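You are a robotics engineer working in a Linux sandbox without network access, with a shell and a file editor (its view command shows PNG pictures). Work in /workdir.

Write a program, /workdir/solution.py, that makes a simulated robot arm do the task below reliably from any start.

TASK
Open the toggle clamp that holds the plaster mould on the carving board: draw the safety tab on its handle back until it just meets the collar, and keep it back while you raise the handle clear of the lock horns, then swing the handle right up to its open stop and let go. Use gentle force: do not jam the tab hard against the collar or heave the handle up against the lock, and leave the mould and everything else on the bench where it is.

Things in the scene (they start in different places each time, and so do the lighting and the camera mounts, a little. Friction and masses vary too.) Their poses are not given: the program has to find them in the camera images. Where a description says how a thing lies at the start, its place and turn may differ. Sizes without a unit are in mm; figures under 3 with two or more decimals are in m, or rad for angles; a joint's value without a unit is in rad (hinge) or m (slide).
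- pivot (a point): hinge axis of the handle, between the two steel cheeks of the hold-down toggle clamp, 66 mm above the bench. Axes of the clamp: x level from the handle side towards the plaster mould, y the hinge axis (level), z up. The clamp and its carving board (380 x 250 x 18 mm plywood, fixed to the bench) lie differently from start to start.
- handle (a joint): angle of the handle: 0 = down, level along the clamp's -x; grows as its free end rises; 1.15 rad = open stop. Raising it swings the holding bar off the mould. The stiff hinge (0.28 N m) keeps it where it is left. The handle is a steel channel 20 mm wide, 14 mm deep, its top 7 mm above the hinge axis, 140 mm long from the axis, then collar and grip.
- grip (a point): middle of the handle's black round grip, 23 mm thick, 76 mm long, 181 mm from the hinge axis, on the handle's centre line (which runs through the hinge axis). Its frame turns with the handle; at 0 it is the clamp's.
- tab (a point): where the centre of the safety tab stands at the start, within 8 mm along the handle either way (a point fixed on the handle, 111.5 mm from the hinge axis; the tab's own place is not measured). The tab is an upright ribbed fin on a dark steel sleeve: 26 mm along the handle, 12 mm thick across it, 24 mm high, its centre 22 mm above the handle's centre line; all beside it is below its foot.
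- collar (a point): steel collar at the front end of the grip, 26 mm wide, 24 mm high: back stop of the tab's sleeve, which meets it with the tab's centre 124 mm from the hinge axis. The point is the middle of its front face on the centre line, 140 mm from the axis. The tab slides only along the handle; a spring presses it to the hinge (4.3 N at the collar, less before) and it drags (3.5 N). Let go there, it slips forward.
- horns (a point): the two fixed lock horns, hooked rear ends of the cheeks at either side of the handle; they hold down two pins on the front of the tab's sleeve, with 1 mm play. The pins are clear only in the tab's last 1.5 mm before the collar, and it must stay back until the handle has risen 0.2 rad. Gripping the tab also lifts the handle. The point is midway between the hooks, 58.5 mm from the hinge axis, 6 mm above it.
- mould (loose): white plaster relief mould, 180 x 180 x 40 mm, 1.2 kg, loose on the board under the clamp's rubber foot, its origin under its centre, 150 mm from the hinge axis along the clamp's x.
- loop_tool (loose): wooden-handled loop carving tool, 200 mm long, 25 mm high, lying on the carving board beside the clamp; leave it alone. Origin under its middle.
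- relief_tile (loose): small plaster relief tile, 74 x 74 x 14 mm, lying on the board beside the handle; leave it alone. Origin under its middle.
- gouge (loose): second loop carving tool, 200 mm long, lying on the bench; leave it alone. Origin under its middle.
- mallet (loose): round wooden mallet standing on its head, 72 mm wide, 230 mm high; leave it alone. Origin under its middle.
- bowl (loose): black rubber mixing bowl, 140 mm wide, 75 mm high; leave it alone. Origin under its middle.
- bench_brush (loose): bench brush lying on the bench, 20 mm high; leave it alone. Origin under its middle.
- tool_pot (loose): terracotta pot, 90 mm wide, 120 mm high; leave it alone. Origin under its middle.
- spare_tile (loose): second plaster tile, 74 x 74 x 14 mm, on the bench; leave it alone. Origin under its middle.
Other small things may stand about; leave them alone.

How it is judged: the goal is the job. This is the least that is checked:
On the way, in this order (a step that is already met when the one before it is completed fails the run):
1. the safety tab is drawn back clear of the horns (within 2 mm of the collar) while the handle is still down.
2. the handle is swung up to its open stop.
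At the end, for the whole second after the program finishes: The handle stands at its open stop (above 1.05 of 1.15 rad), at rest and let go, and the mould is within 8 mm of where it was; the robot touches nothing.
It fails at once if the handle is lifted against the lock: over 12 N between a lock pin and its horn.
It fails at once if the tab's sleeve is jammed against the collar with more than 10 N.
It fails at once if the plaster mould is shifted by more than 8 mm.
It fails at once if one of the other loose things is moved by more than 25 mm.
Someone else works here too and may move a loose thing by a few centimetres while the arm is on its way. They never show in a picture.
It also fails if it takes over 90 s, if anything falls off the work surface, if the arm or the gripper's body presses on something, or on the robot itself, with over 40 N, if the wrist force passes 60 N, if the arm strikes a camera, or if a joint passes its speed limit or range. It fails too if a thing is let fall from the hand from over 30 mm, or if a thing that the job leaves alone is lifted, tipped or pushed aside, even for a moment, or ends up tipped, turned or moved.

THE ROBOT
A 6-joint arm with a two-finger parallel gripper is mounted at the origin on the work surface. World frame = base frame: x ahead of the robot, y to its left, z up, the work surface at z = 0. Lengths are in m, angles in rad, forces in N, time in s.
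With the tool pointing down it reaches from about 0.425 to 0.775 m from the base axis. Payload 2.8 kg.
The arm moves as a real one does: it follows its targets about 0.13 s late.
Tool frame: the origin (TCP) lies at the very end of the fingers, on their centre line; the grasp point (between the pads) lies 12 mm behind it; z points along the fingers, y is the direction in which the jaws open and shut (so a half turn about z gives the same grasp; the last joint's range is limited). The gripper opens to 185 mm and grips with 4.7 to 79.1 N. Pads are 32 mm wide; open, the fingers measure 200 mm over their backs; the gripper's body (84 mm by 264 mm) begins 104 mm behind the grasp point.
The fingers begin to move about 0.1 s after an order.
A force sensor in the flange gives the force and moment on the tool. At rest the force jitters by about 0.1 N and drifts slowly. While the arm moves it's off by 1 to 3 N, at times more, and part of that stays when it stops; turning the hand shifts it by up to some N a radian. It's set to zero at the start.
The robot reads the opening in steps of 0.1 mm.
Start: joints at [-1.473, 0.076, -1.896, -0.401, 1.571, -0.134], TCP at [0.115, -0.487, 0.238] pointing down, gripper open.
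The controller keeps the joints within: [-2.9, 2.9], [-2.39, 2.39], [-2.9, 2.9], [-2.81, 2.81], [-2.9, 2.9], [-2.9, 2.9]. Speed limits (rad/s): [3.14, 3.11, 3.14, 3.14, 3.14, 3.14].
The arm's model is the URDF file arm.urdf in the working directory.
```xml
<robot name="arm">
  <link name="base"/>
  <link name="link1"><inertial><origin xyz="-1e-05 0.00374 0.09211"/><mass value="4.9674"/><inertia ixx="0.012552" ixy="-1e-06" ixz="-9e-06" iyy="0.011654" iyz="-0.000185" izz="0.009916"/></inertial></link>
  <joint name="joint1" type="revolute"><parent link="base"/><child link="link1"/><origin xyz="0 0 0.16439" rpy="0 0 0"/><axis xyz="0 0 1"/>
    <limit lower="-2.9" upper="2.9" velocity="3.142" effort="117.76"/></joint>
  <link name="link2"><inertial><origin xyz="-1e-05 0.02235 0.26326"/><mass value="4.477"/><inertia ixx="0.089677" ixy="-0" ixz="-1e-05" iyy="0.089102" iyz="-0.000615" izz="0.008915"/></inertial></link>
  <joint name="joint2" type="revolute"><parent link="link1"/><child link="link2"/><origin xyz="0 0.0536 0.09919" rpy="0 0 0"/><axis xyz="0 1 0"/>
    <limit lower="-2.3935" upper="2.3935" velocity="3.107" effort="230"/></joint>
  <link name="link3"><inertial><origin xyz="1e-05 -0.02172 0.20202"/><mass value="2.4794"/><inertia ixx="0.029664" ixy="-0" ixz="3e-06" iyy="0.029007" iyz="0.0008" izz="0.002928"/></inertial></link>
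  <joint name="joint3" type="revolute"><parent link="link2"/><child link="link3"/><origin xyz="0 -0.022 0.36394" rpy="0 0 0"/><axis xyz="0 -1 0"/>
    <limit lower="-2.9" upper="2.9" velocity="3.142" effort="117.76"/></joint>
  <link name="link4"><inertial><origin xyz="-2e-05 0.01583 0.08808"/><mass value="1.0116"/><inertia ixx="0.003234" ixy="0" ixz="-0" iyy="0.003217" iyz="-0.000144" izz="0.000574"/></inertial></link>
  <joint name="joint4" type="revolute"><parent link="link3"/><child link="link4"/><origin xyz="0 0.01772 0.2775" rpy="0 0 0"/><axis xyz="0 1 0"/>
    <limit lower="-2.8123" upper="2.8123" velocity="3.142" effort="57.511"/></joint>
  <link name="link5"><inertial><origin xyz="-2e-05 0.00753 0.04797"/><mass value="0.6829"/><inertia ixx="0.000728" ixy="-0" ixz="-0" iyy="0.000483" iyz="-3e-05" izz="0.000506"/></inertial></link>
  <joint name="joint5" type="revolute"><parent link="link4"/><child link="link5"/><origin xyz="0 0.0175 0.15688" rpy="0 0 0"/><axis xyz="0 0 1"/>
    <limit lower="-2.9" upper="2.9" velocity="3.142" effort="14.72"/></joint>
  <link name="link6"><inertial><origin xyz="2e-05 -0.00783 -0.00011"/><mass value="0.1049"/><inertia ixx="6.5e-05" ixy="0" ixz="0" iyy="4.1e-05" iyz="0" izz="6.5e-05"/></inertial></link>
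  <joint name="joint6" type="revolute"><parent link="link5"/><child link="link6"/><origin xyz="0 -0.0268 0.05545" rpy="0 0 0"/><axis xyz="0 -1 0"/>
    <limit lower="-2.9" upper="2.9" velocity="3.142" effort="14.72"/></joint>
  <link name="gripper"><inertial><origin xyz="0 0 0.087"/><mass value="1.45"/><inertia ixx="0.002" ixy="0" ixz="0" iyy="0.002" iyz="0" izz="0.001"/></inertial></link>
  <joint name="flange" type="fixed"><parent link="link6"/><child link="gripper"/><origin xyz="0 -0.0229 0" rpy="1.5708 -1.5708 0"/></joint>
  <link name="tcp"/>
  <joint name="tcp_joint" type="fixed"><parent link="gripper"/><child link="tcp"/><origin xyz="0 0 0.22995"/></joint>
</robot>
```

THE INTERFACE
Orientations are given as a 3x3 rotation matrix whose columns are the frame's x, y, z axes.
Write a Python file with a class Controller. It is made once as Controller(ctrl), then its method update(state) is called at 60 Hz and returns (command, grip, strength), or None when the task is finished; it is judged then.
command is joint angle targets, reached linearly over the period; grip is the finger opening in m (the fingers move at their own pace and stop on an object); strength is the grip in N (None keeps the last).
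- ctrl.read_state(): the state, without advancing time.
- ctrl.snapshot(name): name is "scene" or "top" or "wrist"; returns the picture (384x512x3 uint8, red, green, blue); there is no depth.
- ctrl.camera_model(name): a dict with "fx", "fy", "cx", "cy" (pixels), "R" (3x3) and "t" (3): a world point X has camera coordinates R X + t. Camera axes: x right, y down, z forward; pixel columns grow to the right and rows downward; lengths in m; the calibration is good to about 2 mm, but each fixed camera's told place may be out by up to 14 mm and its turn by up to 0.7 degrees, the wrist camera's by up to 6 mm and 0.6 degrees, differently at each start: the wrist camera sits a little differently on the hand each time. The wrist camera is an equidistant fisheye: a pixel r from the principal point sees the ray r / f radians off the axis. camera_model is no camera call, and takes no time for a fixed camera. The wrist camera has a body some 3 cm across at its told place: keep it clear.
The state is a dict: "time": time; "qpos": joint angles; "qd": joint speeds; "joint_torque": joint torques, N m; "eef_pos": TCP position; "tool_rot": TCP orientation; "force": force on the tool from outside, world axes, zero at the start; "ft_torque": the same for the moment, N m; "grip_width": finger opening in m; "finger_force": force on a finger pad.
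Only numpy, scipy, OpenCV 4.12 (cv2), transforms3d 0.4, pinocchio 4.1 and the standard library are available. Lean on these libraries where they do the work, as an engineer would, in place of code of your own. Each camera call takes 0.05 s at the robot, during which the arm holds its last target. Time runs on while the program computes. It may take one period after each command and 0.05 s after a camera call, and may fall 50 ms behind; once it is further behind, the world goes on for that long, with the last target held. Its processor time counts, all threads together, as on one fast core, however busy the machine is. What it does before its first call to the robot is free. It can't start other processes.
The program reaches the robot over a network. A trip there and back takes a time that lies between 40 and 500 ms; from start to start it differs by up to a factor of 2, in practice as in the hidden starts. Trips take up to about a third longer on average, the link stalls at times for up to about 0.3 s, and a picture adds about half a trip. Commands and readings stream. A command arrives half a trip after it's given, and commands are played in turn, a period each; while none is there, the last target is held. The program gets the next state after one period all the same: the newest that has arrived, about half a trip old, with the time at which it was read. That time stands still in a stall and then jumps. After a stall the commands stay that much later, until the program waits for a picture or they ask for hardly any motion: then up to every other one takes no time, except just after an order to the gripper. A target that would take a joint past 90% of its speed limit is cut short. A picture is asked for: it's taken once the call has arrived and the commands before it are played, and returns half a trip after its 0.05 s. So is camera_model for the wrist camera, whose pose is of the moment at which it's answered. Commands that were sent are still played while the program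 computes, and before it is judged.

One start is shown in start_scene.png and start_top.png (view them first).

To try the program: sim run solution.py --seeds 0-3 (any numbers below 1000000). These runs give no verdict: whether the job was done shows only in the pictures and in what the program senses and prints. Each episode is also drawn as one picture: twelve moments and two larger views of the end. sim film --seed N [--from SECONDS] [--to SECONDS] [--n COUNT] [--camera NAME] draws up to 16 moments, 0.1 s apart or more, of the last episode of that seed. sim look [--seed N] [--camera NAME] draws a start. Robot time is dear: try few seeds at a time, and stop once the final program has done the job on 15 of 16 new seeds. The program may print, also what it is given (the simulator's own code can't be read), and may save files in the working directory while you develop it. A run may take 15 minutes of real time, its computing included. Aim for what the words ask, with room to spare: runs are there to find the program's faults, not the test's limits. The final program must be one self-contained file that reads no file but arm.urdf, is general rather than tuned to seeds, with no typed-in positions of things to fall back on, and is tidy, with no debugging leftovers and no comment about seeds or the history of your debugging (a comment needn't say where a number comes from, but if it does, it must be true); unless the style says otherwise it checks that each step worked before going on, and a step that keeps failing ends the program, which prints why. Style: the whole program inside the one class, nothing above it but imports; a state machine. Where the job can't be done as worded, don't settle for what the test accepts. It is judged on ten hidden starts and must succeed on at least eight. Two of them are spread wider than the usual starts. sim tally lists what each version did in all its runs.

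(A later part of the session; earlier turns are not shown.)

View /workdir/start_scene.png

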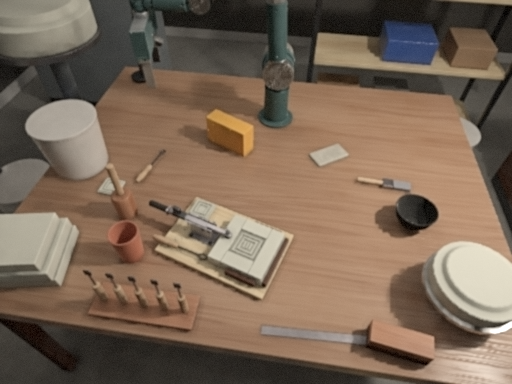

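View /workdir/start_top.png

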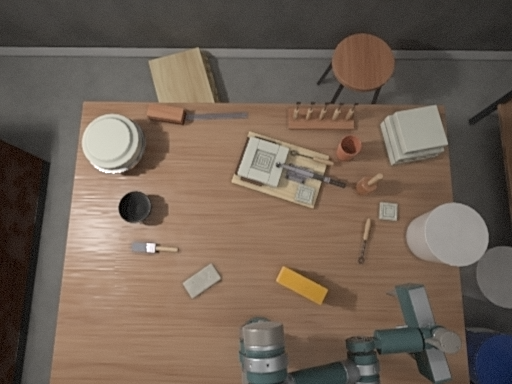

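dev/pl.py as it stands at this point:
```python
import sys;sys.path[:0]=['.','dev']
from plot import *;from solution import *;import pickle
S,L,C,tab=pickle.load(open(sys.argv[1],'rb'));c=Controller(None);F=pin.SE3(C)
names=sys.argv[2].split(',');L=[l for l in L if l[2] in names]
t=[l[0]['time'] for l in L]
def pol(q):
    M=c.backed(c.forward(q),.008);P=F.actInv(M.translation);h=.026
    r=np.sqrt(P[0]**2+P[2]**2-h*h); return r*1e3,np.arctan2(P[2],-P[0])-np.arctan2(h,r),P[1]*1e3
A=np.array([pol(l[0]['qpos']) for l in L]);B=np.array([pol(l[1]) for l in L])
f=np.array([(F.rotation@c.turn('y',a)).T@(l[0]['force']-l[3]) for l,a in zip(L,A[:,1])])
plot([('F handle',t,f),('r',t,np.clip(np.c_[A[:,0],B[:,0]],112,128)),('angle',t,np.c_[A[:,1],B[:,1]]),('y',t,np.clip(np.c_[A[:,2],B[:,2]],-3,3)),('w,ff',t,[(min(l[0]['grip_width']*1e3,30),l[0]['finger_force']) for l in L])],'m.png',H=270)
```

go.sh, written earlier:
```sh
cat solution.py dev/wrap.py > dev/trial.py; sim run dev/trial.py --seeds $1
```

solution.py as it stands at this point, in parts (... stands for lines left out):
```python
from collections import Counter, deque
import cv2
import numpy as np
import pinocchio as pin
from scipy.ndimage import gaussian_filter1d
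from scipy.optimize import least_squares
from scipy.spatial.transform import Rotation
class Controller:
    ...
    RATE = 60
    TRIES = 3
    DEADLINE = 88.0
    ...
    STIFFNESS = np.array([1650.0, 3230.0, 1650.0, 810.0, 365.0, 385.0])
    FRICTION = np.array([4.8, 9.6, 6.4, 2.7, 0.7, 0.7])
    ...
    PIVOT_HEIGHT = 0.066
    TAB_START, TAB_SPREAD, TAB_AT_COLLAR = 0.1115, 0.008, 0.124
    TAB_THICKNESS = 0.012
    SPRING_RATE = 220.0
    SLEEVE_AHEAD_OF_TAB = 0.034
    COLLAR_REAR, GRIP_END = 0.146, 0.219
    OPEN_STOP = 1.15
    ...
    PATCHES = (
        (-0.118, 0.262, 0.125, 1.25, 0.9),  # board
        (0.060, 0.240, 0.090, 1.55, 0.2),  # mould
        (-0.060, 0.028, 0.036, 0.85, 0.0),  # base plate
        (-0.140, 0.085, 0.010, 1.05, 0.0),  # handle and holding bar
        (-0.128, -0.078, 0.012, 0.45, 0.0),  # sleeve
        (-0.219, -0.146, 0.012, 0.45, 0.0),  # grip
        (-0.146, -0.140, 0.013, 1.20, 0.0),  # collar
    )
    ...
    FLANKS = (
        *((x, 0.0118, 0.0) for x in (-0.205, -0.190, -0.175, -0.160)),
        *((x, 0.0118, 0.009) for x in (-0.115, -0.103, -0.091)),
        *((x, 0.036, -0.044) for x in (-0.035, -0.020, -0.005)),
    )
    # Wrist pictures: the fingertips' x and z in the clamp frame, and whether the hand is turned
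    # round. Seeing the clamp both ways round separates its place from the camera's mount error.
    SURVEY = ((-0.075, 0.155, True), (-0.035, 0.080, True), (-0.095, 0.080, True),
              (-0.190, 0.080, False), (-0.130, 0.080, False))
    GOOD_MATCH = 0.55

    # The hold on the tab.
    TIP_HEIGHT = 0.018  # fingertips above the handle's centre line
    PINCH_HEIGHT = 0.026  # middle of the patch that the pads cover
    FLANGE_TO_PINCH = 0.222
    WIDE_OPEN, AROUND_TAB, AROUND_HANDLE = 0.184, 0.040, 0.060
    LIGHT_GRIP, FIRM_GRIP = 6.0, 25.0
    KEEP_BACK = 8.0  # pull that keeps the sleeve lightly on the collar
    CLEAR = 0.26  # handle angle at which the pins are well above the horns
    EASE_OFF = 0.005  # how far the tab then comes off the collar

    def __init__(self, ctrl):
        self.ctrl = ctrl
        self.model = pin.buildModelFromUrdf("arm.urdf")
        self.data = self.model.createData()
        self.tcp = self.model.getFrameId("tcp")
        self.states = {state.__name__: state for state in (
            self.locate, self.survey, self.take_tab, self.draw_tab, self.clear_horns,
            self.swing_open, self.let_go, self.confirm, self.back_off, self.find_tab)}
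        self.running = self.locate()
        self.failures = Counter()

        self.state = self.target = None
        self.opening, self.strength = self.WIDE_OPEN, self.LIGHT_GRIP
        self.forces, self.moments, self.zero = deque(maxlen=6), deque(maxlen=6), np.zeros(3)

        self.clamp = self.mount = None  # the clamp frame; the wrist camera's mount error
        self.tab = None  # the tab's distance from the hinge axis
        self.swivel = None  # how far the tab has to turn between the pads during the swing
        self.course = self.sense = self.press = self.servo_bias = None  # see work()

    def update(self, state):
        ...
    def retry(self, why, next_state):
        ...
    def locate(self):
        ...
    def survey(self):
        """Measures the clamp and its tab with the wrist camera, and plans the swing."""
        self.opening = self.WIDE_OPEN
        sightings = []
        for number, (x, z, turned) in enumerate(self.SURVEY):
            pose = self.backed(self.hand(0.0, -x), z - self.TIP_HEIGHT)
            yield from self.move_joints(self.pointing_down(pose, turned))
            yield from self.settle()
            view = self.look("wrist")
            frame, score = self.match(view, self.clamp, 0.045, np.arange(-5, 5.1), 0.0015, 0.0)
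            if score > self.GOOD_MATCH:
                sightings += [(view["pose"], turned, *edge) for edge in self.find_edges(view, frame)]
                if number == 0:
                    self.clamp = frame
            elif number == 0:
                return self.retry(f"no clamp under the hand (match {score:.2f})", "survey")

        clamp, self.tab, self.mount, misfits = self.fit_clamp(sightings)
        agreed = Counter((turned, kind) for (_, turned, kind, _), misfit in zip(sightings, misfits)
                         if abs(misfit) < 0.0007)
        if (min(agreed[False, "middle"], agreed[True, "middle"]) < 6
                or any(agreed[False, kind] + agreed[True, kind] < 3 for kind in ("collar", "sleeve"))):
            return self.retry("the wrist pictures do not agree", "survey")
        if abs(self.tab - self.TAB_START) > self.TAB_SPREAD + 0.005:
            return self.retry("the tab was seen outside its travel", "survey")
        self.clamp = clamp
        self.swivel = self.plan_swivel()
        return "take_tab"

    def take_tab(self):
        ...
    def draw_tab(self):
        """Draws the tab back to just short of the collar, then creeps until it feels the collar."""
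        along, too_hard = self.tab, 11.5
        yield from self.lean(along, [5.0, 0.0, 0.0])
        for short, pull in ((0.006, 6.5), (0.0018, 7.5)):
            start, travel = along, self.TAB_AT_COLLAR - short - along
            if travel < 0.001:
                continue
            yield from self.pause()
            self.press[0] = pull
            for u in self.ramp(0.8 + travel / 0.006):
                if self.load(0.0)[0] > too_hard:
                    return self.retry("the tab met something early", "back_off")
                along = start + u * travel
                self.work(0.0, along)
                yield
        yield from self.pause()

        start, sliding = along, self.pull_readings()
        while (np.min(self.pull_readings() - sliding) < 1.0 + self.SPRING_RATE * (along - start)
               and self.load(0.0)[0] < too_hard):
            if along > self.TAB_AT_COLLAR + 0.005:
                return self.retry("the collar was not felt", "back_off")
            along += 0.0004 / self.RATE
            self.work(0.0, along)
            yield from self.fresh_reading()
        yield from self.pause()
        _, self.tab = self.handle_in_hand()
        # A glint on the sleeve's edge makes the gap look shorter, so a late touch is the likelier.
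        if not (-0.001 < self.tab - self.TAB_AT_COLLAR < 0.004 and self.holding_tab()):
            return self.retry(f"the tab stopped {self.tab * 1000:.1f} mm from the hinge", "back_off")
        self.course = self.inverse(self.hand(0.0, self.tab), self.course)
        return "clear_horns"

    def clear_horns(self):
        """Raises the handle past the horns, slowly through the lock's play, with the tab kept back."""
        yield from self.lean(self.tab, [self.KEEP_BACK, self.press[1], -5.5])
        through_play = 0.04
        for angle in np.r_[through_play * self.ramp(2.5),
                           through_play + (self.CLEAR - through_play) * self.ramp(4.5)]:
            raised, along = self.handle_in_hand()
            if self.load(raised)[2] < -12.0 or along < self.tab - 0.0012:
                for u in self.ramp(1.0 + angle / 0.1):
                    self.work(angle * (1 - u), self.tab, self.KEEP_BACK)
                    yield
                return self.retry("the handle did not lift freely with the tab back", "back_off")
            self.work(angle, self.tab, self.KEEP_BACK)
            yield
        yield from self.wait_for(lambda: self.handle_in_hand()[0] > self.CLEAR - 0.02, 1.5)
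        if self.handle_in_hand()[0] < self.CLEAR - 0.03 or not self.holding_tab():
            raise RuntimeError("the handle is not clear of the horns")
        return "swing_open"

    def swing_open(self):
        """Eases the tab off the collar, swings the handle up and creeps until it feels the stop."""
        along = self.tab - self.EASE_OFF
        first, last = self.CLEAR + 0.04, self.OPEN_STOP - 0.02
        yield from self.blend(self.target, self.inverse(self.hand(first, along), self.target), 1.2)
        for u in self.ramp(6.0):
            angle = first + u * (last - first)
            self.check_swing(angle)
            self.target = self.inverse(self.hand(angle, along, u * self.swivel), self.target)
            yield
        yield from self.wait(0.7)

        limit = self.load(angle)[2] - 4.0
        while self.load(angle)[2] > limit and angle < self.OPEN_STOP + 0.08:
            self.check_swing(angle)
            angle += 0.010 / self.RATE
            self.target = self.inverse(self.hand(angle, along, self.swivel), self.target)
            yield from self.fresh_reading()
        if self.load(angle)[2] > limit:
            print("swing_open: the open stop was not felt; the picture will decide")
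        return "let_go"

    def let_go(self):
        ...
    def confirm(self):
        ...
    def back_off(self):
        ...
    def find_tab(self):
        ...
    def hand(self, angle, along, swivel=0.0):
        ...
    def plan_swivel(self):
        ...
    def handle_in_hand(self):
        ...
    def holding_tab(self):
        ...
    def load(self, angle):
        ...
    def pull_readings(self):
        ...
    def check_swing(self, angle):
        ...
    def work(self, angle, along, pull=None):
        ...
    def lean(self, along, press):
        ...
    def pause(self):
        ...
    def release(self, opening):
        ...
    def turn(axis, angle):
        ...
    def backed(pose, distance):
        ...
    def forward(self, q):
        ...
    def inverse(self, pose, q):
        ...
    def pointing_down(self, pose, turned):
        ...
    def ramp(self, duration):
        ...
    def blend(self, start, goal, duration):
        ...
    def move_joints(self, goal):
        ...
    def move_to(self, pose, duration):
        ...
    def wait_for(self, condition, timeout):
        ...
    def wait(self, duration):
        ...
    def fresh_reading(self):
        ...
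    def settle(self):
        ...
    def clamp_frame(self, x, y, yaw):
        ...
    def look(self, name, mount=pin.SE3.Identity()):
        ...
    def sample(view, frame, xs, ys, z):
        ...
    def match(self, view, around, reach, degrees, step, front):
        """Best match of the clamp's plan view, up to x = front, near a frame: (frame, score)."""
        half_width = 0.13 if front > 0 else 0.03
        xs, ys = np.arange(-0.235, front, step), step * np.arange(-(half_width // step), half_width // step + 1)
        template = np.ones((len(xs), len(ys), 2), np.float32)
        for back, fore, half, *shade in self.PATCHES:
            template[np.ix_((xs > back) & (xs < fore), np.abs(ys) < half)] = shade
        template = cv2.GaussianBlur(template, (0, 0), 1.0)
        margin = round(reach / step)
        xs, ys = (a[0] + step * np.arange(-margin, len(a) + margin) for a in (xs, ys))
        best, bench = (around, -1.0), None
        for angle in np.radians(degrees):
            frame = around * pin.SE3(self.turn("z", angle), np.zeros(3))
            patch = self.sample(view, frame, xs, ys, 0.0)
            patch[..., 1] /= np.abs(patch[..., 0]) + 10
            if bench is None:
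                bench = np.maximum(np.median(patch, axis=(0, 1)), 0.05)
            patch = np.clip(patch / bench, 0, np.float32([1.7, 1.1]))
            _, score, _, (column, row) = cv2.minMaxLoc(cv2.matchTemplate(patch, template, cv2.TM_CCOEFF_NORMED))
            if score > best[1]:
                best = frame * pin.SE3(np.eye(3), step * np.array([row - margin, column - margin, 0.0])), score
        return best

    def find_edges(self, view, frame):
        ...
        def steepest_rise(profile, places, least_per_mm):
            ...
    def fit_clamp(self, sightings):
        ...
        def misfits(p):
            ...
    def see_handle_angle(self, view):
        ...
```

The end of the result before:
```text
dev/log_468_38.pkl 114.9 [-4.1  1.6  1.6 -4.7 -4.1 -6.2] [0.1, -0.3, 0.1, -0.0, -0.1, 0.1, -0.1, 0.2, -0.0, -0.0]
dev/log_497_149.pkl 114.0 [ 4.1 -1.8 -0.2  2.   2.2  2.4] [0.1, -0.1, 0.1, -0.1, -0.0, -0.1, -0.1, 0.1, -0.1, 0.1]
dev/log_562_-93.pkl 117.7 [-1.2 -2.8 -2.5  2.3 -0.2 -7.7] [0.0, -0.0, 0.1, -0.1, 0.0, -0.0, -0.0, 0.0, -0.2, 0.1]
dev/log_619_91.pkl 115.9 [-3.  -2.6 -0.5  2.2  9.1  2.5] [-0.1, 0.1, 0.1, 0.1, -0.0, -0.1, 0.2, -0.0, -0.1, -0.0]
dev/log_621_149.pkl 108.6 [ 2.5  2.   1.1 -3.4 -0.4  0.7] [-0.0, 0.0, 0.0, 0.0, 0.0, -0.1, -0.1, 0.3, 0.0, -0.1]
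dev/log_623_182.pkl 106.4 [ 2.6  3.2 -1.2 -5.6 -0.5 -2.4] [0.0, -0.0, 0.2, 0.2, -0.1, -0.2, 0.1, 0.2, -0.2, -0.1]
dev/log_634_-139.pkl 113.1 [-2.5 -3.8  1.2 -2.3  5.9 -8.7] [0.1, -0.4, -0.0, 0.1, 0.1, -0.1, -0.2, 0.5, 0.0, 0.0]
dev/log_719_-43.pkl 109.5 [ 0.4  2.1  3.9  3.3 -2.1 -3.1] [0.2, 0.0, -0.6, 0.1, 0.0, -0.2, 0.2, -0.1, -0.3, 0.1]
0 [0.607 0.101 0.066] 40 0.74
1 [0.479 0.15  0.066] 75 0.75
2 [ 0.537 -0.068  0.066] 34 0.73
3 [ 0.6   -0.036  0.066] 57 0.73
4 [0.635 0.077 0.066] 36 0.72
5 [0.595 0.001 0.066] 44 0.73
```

```bash
cd /workdir; sh dev/go.sh 58; sh dev/go.sh 38
sed 's/if self.load(raised)\[2\] < -12.0 or/if (angle > 0.02 and not self.failures["clear_horns"]) or self.load(raised)[2] < -12.0 or/' solution.py > dev/f.py; cat dev/f.py dev/wrap.py > dev/fault.py; sim run dev/fault.py --seeds 6
```

```text
seed 58: ran (63.23 s, 0.72 s of it while the program computed)
  peaks (forces smoothed over 0.04 s; joint_speed as a share of its limit): {'wrist_N': 14.66, 'joint_speed': 0.64}
  printed:
    fit n 58 out 0 [] tab 108.5
    21.4 take_tab a -0.002 r 108.5 min [-0.7  0.8  1.8] max [-0.5  1.   2. ] sw 0.70
    36.9 draw_tab a -0.001 r 125.4 min [-0.6 -1.3 -2.8] max [11.3  2.6  6.1] sw 0.70
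    44.3 clear_horns a 0.257 r 125.5 min [ 7.3 -1.3 -8.4] max [11.3  0.5 -2.6] sw 0.70
    56.1 swing_open a 1.176 r 115.9 min [  0.1   0.1 -12.9] max [ 8.   6.2 -6.4] sw 0.70
    Done: the handle is seen standing at 1.15 rad
    dev/log_621_149.pkl
seed 58 drawn, picture: /workdir/pics/film_10_58.png
1 run
seed 38: ran (62.16 s, 0.72 s of it while the program computed)
  peaks (forces smoothed over 0.04 s; joint_speed as a share of its limit): {'wrist_N': 12.73, 'joint_speed': 0.64}
  printed:
    fit n 60 out 0 [] tab 113.2
    20.6 take_tab a 0.001 r 113.3 min [-0.4  2.1  5. ] max [-0.2  2.3  5.2] sw 0.20
    36.0 draw_tab a 0.001 r 125.3 min [-0.5 -2.  -1.7] max [9.9 7.2 7. ] sw 0.20
    43.5 clear_horns a 0.258 r 125.4 min [ 6.9 -3.2 -7.1] max [10.   0.4 -1.3] sw 0.20
    55.0 swing_open a 1.155 r 119.0 min [ -0.4  -2.9 -12.2] max [ 8.   5.2 -4.9] sw 0.20
    Done: the handle is seen standing at 1.15 rad
    dev/log_634_-139.pkl
seed 38 drawn, picture: /workdir/pics/film_11_38.png
1 run
seed 6: ran (82.65 s, 0.78 s of it while the program computed)
  peaks (forces smoothed over 0.04 s; joint_speed as a share of its limit): {'wrist_N': 13.13, 'joint_speed': 0.64}
  printed:
    fit n 60 out 0 [] tab 109.1
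    20.9 take_tab a 0.001 r 109.0 min [-0.1  1.6  4.7] max [0.1 1.8 4.9] sw 0.75
    34.7 draw_tab a 0.001 r 124.4 min [-0.1 -1.7 -1.3] max [9.8 4.9 4.9] sw 0.75
    clear_horns: the handle did not lift freely with the tab back; trying again
    37.5 clear_horns a 0.006 r 124.4 min [ 6.8 -1.8 -6.6] max [ 9.8  1.9 -0.8] sw 0.75
    45.1 take_tab a -0.002 r 118.9 min [ 0.4 -1.5  0.6] max [ 0.7 -1.4  0.8] sw 0.75
    55.4 draw_tab a -0.001 r 124.5 min [-0.1 -1.7 -1.6] max [9.8 4.9 4.9] sw 0.75
    62.8 clear_horns a 0.258 r 124.7 min [ 6.8 -1.8 -7.9] max [ 9.8  1.9 -0.6] sw 0.75
    75.5 swing_open a 1.184 r 115.1 min [ -1.1  -5.1 -11.1] max [ 7.9  7.1 -3.7] sw 0.75
    Done: the handle is seen standing at 1.15 rad
    dev/log_698_-102.pkl
seed 6 drawn, picture: /workdir/pics/film_12_6.png
1 run
```

View /workdir/pics/film_11_38.png

```bash
cd /workdir; python3 dev/pl.py dev/log_468_38.pkl clear_horns,swing_open,let_go; cp m.png m2.png; python3 dev/pl.py dev/log_719_-43.pkl clear_horns,swing_open,let_go; python3 -c "
import cv2,numpy as np
cv2.imwrite('m.png',np.vstack([cv2.imread('m2.png')[:810],cv2.imread('m.png')[:810]]))"
```

View /workdir/m.png

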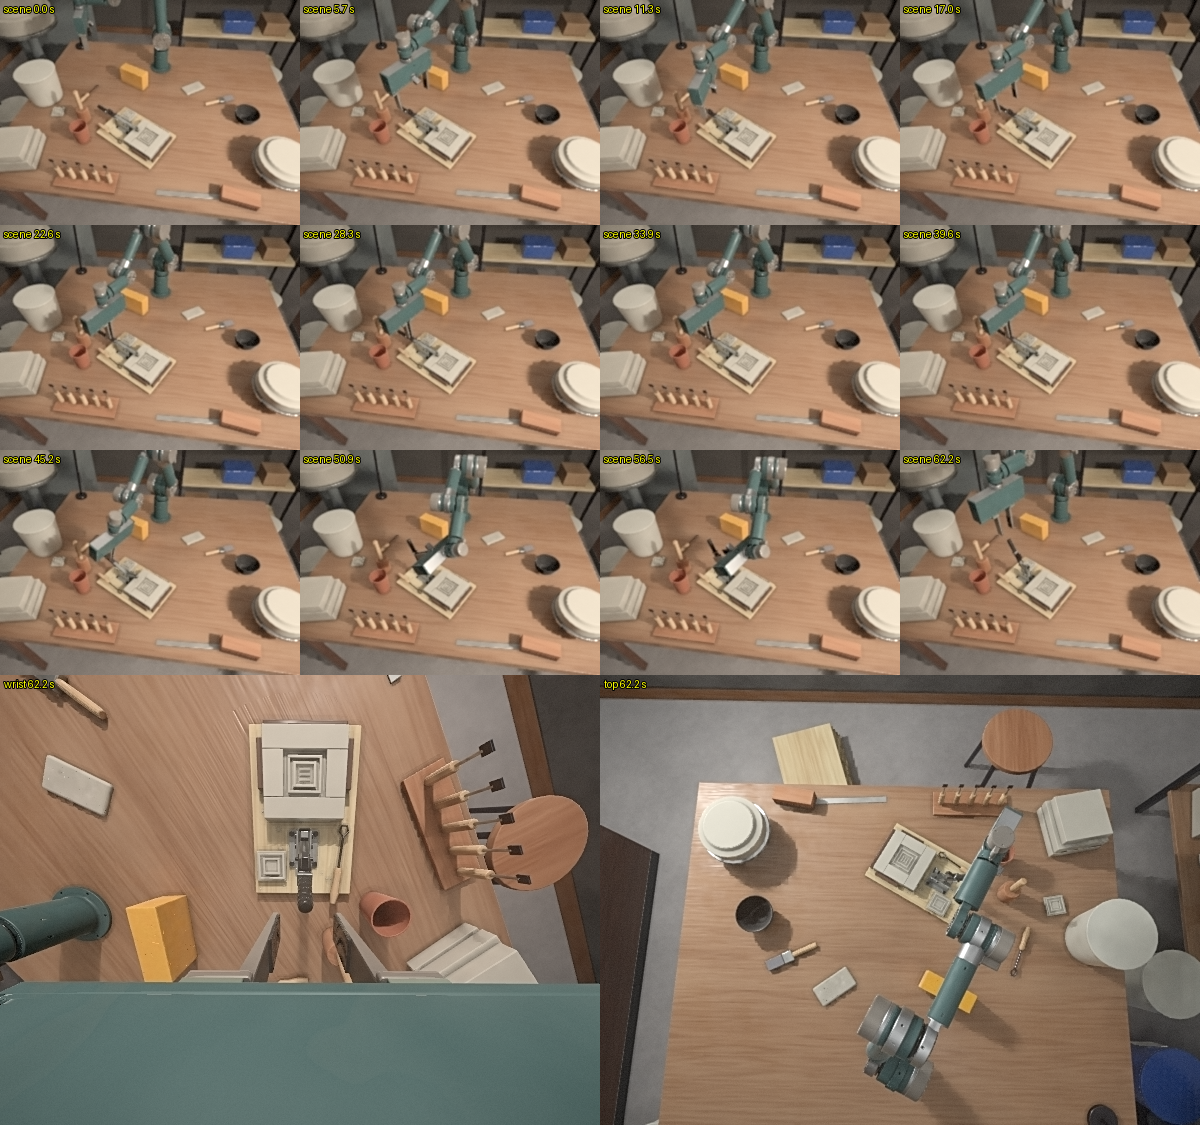

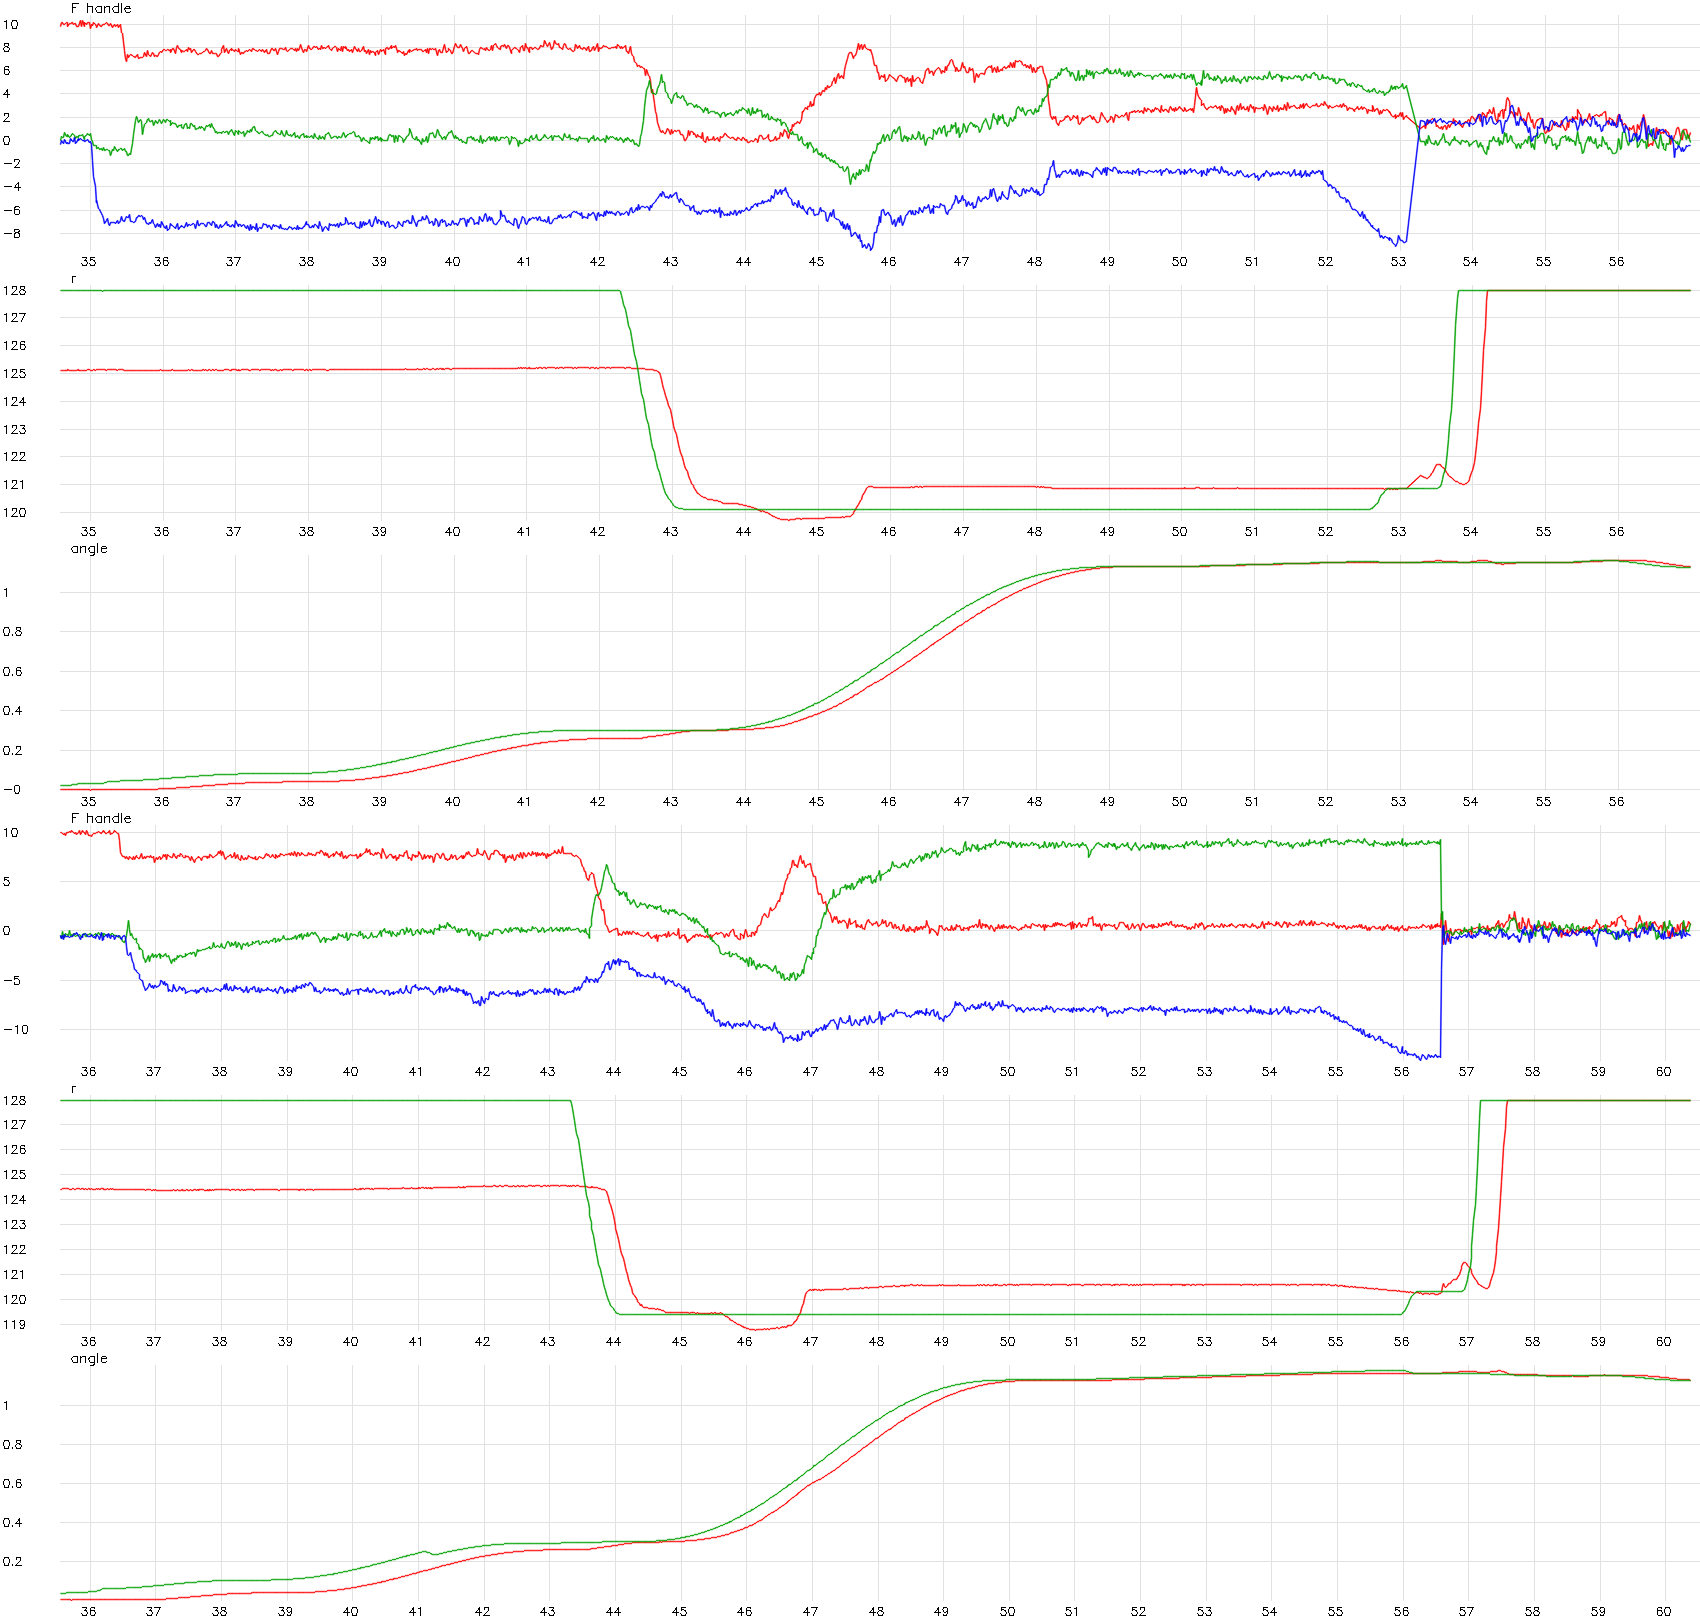

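```bash
cd /workdir; python3 - <<'E'
s=open('solution.py').read()
def R(a,b,n=1):
    global s
    assert s.count(a)==n,(a,s.count(a)); s=s.replace(a,b)
R("WIDE_OPEN, AROUND_TAB, AROUND_HANDLE = 0.184, 0.040, 0.060","OUT_OF_VIEW, AROUND_HANDLE, AROUND_TAB = 0.090, 0.060, 0.040  # finger openings")
R("self.WIDE_OPEN","self.OUT_OF_VIEW",2)
R("(-0.190, 0.080, False), (-0.130, 0.080, False))","(-0.175, 0.080, False), (-0.125, 0.080, False))")
R("""        self.course = self.inverse(self.hand(0.0, self.tab), self.course)
        return "clear_horns\"""","""        print(f"The tab meets the collar, pulled with {self.load(0.0)[0]:.1f} N")
        self.course = self.inverse(self.hand(0.0, self.tab), self.course)
        return "clear_horns\"""")
R("""        if self.load(angle)[2] > limit:
            print("swing_open: the open stop was not felt; the picture will decide")
""","""        if self.load(angle)[2] > limit:
            print("The open stop was not felt; the picture will decide")
        else:
            print("The handle meets its open stop")
""")
R("""        for short, pull in ((0.006, 6.5), (0.0018, 7.5)):""","""        for short, pull in ((0.006, 6.5), (0.0018, 7.5)):  # gap to leave, pull to expect""")
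R("""        half_width = 0.13 if front > 0 else 0.03
        xs, ys = np.arange(-0.235, front, step), step * np.arange(-(half_width // step), half_width // step + 1)
""","""        columns = round((0.13 if front > 0 else 0.03) / step)
        xs, ys = np.arange(-0.235, front, step), step * np.arange(-columns, columns + 1)
""")
open('solution.py','w').write(s)
E
sed -n 1,400p solution.py; awk 'length>115' solution.py
```

```bash
cd /workdir; sim run solution.py --seeds 1000-1003
```

```text
from collections import Counter, deque

import cv2
import numpy as np
import pinocchio as pin
from scipy.ndimage import gaussian_filter1d
from scipy.optimize import least_squares
from scipy.spatial.transform import Rotation


class Controller:
    """Opens the toggle clamp in a single grasp of its safety tab.

    A state machine: each state is a generator that yields once per control period and returns
    the name of the next state, or None to end the program.

        locate -> survey -> take_tab -> draw_tab -> clear_horns -> swing_open -> let_go -> confirm

    A failed grasp, draw or lift is tried again by way of back_off and then survey or find_tab.
    The handle's weight overcomes its hinge at low angles, so it is not let go on the way up.

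    The clamp frame has its origin on the hinge axis, x towards the mould and z up; the handle
    frame is the clamp frame turned by the handle's angle. Units are m, rad, N and s.
    """

    RATE = 60
    TRIES = 3
    DEADLINE = 88.0

    # The joint servos: proportional gain (N m / rad) and dry friction (N m).
    STIFFNESS = np.array([1650.0, 3230.0, 1650.0, 810.0, 365.0, 385.0])
    FRICTION = np.array([4.8, 9.6, 6.4, 2.7, 0.7, 0.7])

    # The clamp; lengths run along the handle from the hinge axis.
    PIVOT_HEIGHT = 0.066
    TAB_START, TAB_SPREAD, TAB_AT_COLLAR = 0.1115, 0.008, 0.124
    TAB_THICKNESS = 0.012
    SPRING_RATE = 220.0
    SLEEVE_AHEAD_OF_TAB = 0.034
    COLLAR_REAR, GRIP_END = 0.146, 0.219
    OPEN_STOP = 1.15

    # The clamp from above, lowest part first: x range and half width, then brightness and
    # woodiness relative to the bench.
    PATCHES = (
        (-0.118, 0.262, 0.125, 1.25, 0.9),  # board
        (0.060, 0.240, 0.090, 1.55, 0.2),  # mould
        (-0.060, 0.028, 0.036, 0.85, 0.0),  # base plate
        (-0.140, 0.085, 0.010, 1.05, 0.0),  # handle and holding bar
        (-0.128, -0.078, 0.012, 0.45, 0.0),  # sleeve
        (-0.219, -0.146, 0.012, 0.45, 0.0),  # grip
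        (-0.146, -0.140, 0.013, 1.20, 0.0),  # collar
    )
    # Places on the grip, sleeve and base plate with wood on either side: x, half width, z.
    FLANKS = (
        *((x, 0.0118, 0.0) for x in (-0.205, -0.190, -0.175, -0.160)),
        *((x, 0.0118, 0.009) for x in (-0.115, -0.103, -0.091)),
        *((x, 0.036, -0.044) for x in (-0.035, -0.020, -0.005)),
    )
    # Wrist pictures: the fingertips' x and z in the clamp frame, and whether the hand is turned
    # round. Seeing the clamp both ways round separates its place from the camera's mount error.
    SURVEY = ((-0.075, 0.155, True), (-0.035, 0.080, True), (-0.095, 0.080, True),
              (-0.175, 0.080, False), (-0.125, 0.080, False))
    GOOD_MATCH = 0.55

    # The hold on the tab.
    TIP_HEIGHT = 0.018  # fingertips above the handle's centre line
    PINCH_HEIGHT = 0.026  # middle of the patch that the pads cover
    FLANGE_TO_PINCH = 0.222
    OUT_OF_VIEW, AROUND_HANDLE, AROUND_TAB = 0.090, 0.060, 0.040  # finger openings
    LIGHT_GRIP, FIRM_GRIP = 6.0, 25.0
    KEEP_BACK = 8.0  # pull that keeps the sleeve lightly on the collar
    CLEAR = 0.26  # handle angle at which the pins are well above the horns
    EASE_OFF = 0.005  # how far the tab then comes off the collar

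    def __init__(self, ctrl):
        self.ctrl = ctrl
        self.model = pin.buildModelFromUrdf("arm.urdf")
        self.data = self.model.createData()
        self.tcp = self.model.getFrameId("tcp")
        self.states = {state.__name__: state for state in (
            self.locate, self.survey, self.take_tab, self.draw_tab, self.clear_horns,
            self.swing_open, self.let_go, self.confirm, self.back_off, self.find_tab)}
        self.running = self.locate()
        self.failures = Counter()

        self.state = self.target = None
        self.opening, self.strength = self.OUT_OF_VIEW, self.LIGHT_GRIP
        self.forces, self.moments, self.zero = deque(maxlen=6), deque(maxlen=6), np.zeros(3)

        self.clamp = self.mount = None  # the clamp frame; the wrist camera's mount error
        self.tab = None  # the tab's distance from the hinge axis
        self.swivel = None  # how far the tab has to turn between the pads during the swing
        self.course = self.sense = self.press = self.servo_bias = None  # see work()

    def update(self, state):
        self.state = state
        self.forces.append(np.array(state["force"]))
        self.moments.append(np.array(state["ft_torque"]))
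        if self.target is None:
            self.target = np.array(state["qpos"])
        while self.running is not None:
            try:
                if state["time"] > self.DEADLINE:
                    raise RuntimeError("out of time")
                next(self.running)
                return self.target, self.opening, self.strength
            except StopIteration as finished:
                self.running = self.states[finished.value]() if finished.value else None
            except RuntimeError as error:
                print(f"Stopped in {self.running.__name__}: {error}")
                self.running = None
        return None

    def retry(self, why, next_state):
        """Counts a failure of the running state; ends the program when it keeps failing."""
        name = self.running.__name__
        self.failures[name] += 1
        if self.failures[name] >= self.TRIES:
            raise RuntimeError(f"{why}; failed {self.TRIES} times")
        print(f"{name}: {why}; trying again")
        return next_state

    # ------------------------------------------------------------------ states

    def locate(self):
        """Finds the clamp roughly, anywhere within reach, in a fixed camera's picture."""
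        view = self.look("scene" if self.failures["locate"] % 2 else "top")
        rough, _ = self.match(view, self.clamp_frame(0.6, 0.0, 0.0), 0.35, np.arange(0, 360, 6), 0.007, 0.28)
        self.clamp, score = self.match(view, rough, 0.03, np.arange(-6, 6.1, 1.5), 0.003, 0.28)
        if score < self.GOOD_MATCH:
            return self.retry(f"no clamp in the picture (match {score:.2f})", "locate")
        yield from self.move_to(self.backed(self.forward(self.target), 0.12), 1.0)
        high = self.backed(self.hand(0.0, self.TAB_START), 0.25)
        yield from self.move_joints(self.pointing_down(high, True))
        return "survey"

    def survey(self):
        """Measures the clamp and its tab with the wrist camera, and plans the swing."""
        self.opening = self.OUT_OF_VIEW
        sightings = []
        for number, (x, z, turned) in enumerate(self.SURVEY):
            pose = self.backed(self.hand(0.0, -x), z - self.TIP_HEIGHT)
            yield from self.move_joints(self.pointing_down(pose, turned))
            yield from self.settle()
            view = self.look("wrist")
            frame, score = self.match(view, self.clamp, 0.045, np.arange(-5, 5.1), 0.0015, 0.0)
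            if score > self.GOOD_MATCH:
                sightings += [(view["pose"], turned, *edge) for edge in self.find_edges(view, frame)]
                if number == 0:
                    self.clamp = frame
            elif number == 0:
                return self.retry(f"no clamp under the hand (match {score:.2f})", "survey")

        clamp, self.tab, self.mount, misfits = self.fit_clamp(sightings)
        agreed = Counter((turned, kind) for (_, turned, kind, _), misfit in zip(sightings, misfits)
                         if abs(misfit) < 0.0007)
        if (min(agreed[False, "middle"], agreed[True, "middle"]) < 6
                or any(agreed[False, kind] + agreed[True, kind] < 3 for kind in ("collar", "sleeve"))):
            return self.retry("the wrist pictures do not agree", "survey")
        if abs(self.tab - self.TAB_START) > self.TAB_SPREAD + 0.005:
            return self.retry("the tab was seen outside its travel", "survey")
        self.clamp = clamp
        self.swivel = self.plan_swivel()
        return "take_tab"

    def take_tab(self):
        """Pinches the tab from above, lightly until the opening shows that it is the tab."""
        self.opening = self.AROUND_TAB
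        pose = self.hand(0.0, self.tab)
        yield from self.move_to(self.backed(pose, 0.040), 0.9)
        yield from self.move_to(pose, 1.3)
        yield from self.settle()
        yield from self.wait(0.2)
        self.zero = np.mean(self.forces, axis=0)
        self.opening, self.strength = 0.0, self.LIGHT_GRIP
        yield from self.wait_for(self.holding_tab, 2.0)
        yield from self.wait(0.2)
        if not self.holding_tab():
            return self.retry(f"the fingers stopped at {self.state['grip_width'] * 1000:.1f} mm", "back_off")
        self.strength = self.FIRM_GRIP
        yield from self.pause()
        self.course, self.press = self.target, np.zeros(3)
        self.sense = np.clip(self.servo_bias / self.FRICTION, -1, 1)
        return "draw_tab"

    def draw_tab(self):
        """Draws the tab back to just short of the collar, then creeps until it feels the collar."""
        along, too_hard = self.tab, 11.5
        yield from self.lean(along, [5.0, 0.0, 0.0])
        for short, pull in ((0.006, 6.5), (0.0018, 7.5)):  # gap to leave, pull to expect
            start, travel = along, self.TAB_AT_COLLAR - short - along
            if travel < 0.001:
                continue
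            yield from self.pause()
            self.press[0] = pull
            for u in self.ramp(0.8 + travel / 0.006):
                if self.load(0.0)[0] > too_hard:
                    return self.retry("the tab met something early", "back_off")
                along = start + u * travel
                self.work(0.0, along)
                yield
        yield from self.pause()

        start, sliding = along, self.pull_readings()
        while (np.min(self.pull_readings() - sliding) < 1.0 + self.SPRING_RATE * (along - start)
               and self.load(0.0)[0] < too_hard):
            if along > self.TAB_AT_COLLAR + 0.005:
                return self.retry("the collar was not felt", "back_off")
            along += 0.0004 / self.RATE
            self.work(0.0, along)
            yield from self.fresh_reading()
        yield from self.pause()
        _, self.tab = self.handle_in_hand()
        # A glint on the sleeve's edge makes the gap look shorter, so a late touch is the likelier.
        if not (-0.001 < self.tab - self.TAB_AT_COLLAR < 0.004 and self.holding_tab()):
            return self.retry(f"the tab stopped {self.tab * 1000:.1f} mm from the hinge", "back_off")
        print(f"The tab meets the collar, pulled with {self.load(0.0)[0]:.1f} N")
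        self.course = self.inverse(self.hand(0.0, self.tab), self.course)
        return "clear_horns"

    def clear_horns(self):
        """Raises the handle past the horns, slowly through the lock's play, with the tab kept back."""
        yield from self.lean(self.tab, [self.KEEP_BACK, self.press[1], -5.5])
        through_play = 0.04
        for angle in np.r_[through_play * self.ramp(2.5),
                           through_play + (self.CLEAR - through_play) * self.ramp(4.5)]:
            raised, along = self.handle_in_hand()
            if self.load(raised)[2] < -12.0 or along < self.tab - 0.0012:
                for u in self.ramp(1.0 + angle / 0.1):
                    self.work(angle * (1 - u), self.tab, self.KEEP_BACK)
                    yield
                return self.retry("the handle did not lift freely with the tab back", "back_off")
            self.work(angle, self.tab, self.KEEP_BACK)
            yield
        yield from self.wait_for(lambda: self.handle_in_hand()[0] > self.CLEAR - 0.02, 1.5)
        if self.handle_in_hand()[0] < self.CLEAR - 0.03 or not self.holding_tab():
            raise RuntimeError("the handle is not clear of the horns")
        return "swing_open"

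    def swing_open(self):
        """Eases the tab off the collar, swings the handle up and creeps until it feels the stop."""
        along = self.tab - self.EASE_OFF
        first, last = self.CLEAR + 0.04, self.OPEN_STOP - 0.02
        yield from self.blend(self.target, self.inverse(self.hand(first, along), self.target), 1.2)
        for u in self.ramp(6.0):
            angle = first + u * (last - first)
            self.check_swing(angle)
            self.target = self.inverse(self.hand(angle, along, u * self.swivel), self.target)
            yield
        yield from self.wait(0.7)

        limit = self.load(angle)[2] - 4.0
        while self.load(angle)[2] > limit and angle < self.OPEN_STOP + 0.08:
            self.check_swing(angle)
            angle += 0.010 / self.RATE
            self.target = self.inverse(self.hand(angle, along, self.swivel), self.target)
            yield from self.fresh_reading()
        if self.load(angle)[2] > limit:
            print("The open stop was not felt; the picture will decide")
        else:
            print("The handle meets its open stop")
        return "let_go"

    def let_go(self):
        """Opens the hand, draws it off over the grip's end and brings it upright above the clamp."""
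        yield from self.release(self.AROUND_HANDLE)
        yield from self.move_to(self.hand(self.OPEN_STOP, self.GRIP_END + 0.02, self.swivel), 1.5)
        yield from self.move_to(self.backed(self.hand(0.0, 0.095), 0.235), 2.0)
        return "confirm"

    def confirm(self):
        """Checks in a wrist picture that the handle has stayed at its open stop."""
        yield from self.settle()
        angle = self.see_handle_angle(self.look("wrist", self.mount))
        if angle < self.OPEN_STOP - 0.07:
            return self.retry("the handle is not seen at its open stop", "confirm")
        print(f"Done: the handle is seen standing at {angle:.2f} rad")
        return None

    def back_off(self):
        """Lets go of the lowered handle and rises; after a missed grasp all is measured again."""
        yield from self.release(self.AROUND_HANDLE)
        yield from self.move_to(self.backed(self.hand(0.0, self.TAB_AT_COLLAR), 0.06), 1.0)
        return "survey" if self.failures["take_tab"] else "find_tab"

    def find_tab(self):
        """Sees where the tab has slipped to since it was let go."""
        yield from self.settle()
        edges = dict(self.find_edges(self.look("wrist", self.mount), self.clamp))
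        if "sleeve" not in edges:
            return self.retry("the sleeve is not seen", "survey")
        self.tab = self.SLEEVE_AHEAD_OF_TAB - self.clamp.actInv(edges["sleeve"])[0]
        return "take_tab"

    # ------------------------------------------------------------------ holding the tab

    def hand(self, angle, along, swivel=0.0):
        """Tool pose on the tab, square to the handle but for leaning `swivel` towards the grip."""
        handle = self.clamp * pin.SE3(self.turn("y", angle), np.zeros(3))
        pinch = pin.SE3(self.turn("y", -swivel) @ np.diag([1.0, -1.0, -1.0]),
                        np.array([-along, 0.0, self.PINCH_HEIGHT]))
        return self.backed(handle * pinch, self.TIP_HEIGHT - self.PINCH_HEIGHT)

    def plan_swivel(self):
        """The least swivel with which the arm does the swing without stretching out its elbow
        or straightening its wrist."""
        for swivel in np.arange(0.0, 1.16, 0.05):
            q = self.pointing_down(self.hand(0.0, self.TAB_AT_COLLAR), False)
            try:
                for u in np.linspace(0.0, 1.0, 8):
                    angle = self.CLEAR + u * (self.OPEN_STOP + 0.05 - self.CLEAR)
                    q = self.inverse(self.hand(angle, self.TAB_AT_COLLAR - self.EASE_OFF, u * swivel), q)
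                    if q[2] > -0.7 or np.sin(q[4]) < 0.6:
                        break
                else:
                    return swivel
            except RuntimeError:
                continue
        raise RuntimeError("the open stop is out of the arm's reach")

    def handle_in_hand(self):
        """The handle's angle and the tab's distance from the hinge, given a square hold."""
        x, _, z = self.clamp.actInv(np.array(self.state["eef_pos"]))
        along = np.sqrt(x * x + z * z - self.TIP_HEIGHT ** 2)
        return np.arctan2(z, -x) - np.arctan2(self.TIP_HEIGHT, along), along

    def holding_tab(self):
        return (abs(self.state["grip_width"] - self.TAB_THICKNESS) < 0.0015
                and self.state["finger_force"] > 0.5 * self.LIGHT_GRIP)

    def load(self, angle):
        """Force on the tool in the handle frame: x grows as it pulls back, -z as it lifts."""
        return (self.clamp.rotation @ self.turn("y", angle)).T @ (np.mean(self.forces, axis=0) - self.zero)

    def pull_readings(self):
        """The pull on the tab, handle down, by the force and by the quieter moment at the flange."""
        moment = self.clamp.rotation[:, 1] @ np.mean(self.moments, axis=0)
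        return np.array([self.load(0.0)[0], -moment / self.FLANGE_TO_PINCH])

    def check_swing(self, angle):
        if self.state["grip_width"] < 0.5 * self.TAB_THICKNESS:
            raise RuntimeError("the tab slipped out of the fingers")
        if np.linalg.norm(self.load(angle)) > 35.0:
            raise RuntimeError("the handle is blocked")

    def work(self, angle, along, pull=None):
        """One period of precise motion under load.

        Under load the servos stop integrating, and joint friction leaves a dead band of some
        millimetres. So the target leads the `course` by the torque that the joints need: friction
        in each one's `sense` of motion plus the force `press` expected on the tool, less the
        `servo_bias` that they already supply. `press` is trimmed so that there is no side force
        and either the wanted `pull` or, without one, no force up or down.
        """
        q = self.inverse(self.hand(angle, along), self.course)
        self.sense = np.clip(self.sense + (q - self.course) / 5e-5, -1, 1)
        self.course = q
        load, gain = self.load(self.handle_in_hand()[0]), 0.6 / self.RATE
        self.press[1] -= gain * load[1]
        if pull is None:
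            self.press[2] -= gain * load[2]
        else:
            self.press[0] += gain * (pull - load[0])
        force = self.clamp.rotation @ self.turn("y", angle) @ self.press
        jacobian = pin.computeFrameJacobian(self.model, self.data, q, self.tcp, pin.LOCAL_WORLD_ALIGNED)
        torque = self.FRICTION * self.sense - jacobian[:3].T @ force - self.servo_bias
        self.target = q + torque / self.STIFFNESS

    def lean(self, along, press):
        """Changes smoothly to another force on the tab while the handle is down."""
        start, self.press = self.target, np.array(press)
        self.work(0.0, along)
        yield from self.blend(start, self.target, 0.4)

    def pause(self):
        """Comes to rest and reads the torque that the servos' integrators hold."""
        yield from self.wait(0.6)
        for _ in range(6):
            yield from self.fresh_reading()
        q = np.array(self.state["qpos"])
        self.servo_bias = (self.state["joint_torque"] - self.STIFFNESS * (self.target - q)
                           - pin.computeGeneralizedGravity(self.model, self.data, q))

    def release(self, opening):
        """Takes the strain off the arm and opens the fingers."""
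        yield from self.blend(self.target, np.array(self.state["qpos"]), 0.3)
        self.opening = opening
        yield from self.wait_for(lambda: self.state["grip_width"] > opening - 0.003, 3.0)
        if self.state["grip_width"] < opening - 0.003:
            raise RuntimeError("the fingers did not open")

    # ------------------------------------------------------------------ moving the arm

    @staticmethod
    def turn(axis, angle):
        return Rotation.from_euler(axis, angle).as_matrix()

    @staticmethod
    def backed(pose, distance):
```

```text
seed 1000: ran (58.66 s, 0.57 s of it while the program computed)
  peaks (forces smoothed over 0.04 s; joint_speed as a share of its limit): {'wrist_N': 13.6, 'joint_speed': 0.64}
  printed:
    The tab meets the collar, pulled with 9.9 N
    The handle meets its open stop
    Done: the handle is seen standing at 1.15 rad
seed 1001: ran (62.1 s, 0.57 s of it while the program computed)
  peaks (forces smoothed over 0.04 s; joint_speed as a share of its limit): {'wrist_N': 12.77, 'joint_speed': 0.64}
  printed:
    The tab meets the collar, pulled with 10.5 N
    The handle meets its open stop
    Done: the handle is seen standing at 1.15 rad
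seed 1002: ran (59.86 s, 0.6 s of it while the program computed)
  peaks (forces smoothed over 0.04 s; joint_speed as a share of its limit): {'wrist_N': 13.15, 'joint_speed': 0.64}
  printed:
    The tab meets the collar, pulled with 10.3 N
    The handle meets its open stop
    Done: the handle is seen standing at 1.15 rad
seed 1003: ran (62.41 s, 0.56 s of it while the program computed)
  peaks (forces smoothed over 0.04 s; joint_speed as a share of its limit): {'wrist_N': 12.43, 'joint_speed': 0.64}
  printed:
    The tab meets the collar, pulled with 9.9 N
    The handle meets its open stop
    Done: the handle is seen standing at 1.15 rad
seed 1000 drawn, picture: /workdir/pics/film_16_1000.png
seed 1001 drawn, picture: /workdir/pics/film_16_1001.png
seed 1002 drawn, picture: /workdir/pics/film_16_1002.png
seed 1003 drawn, picture: /workdir/pics/film_16_1003.png
4 run
```

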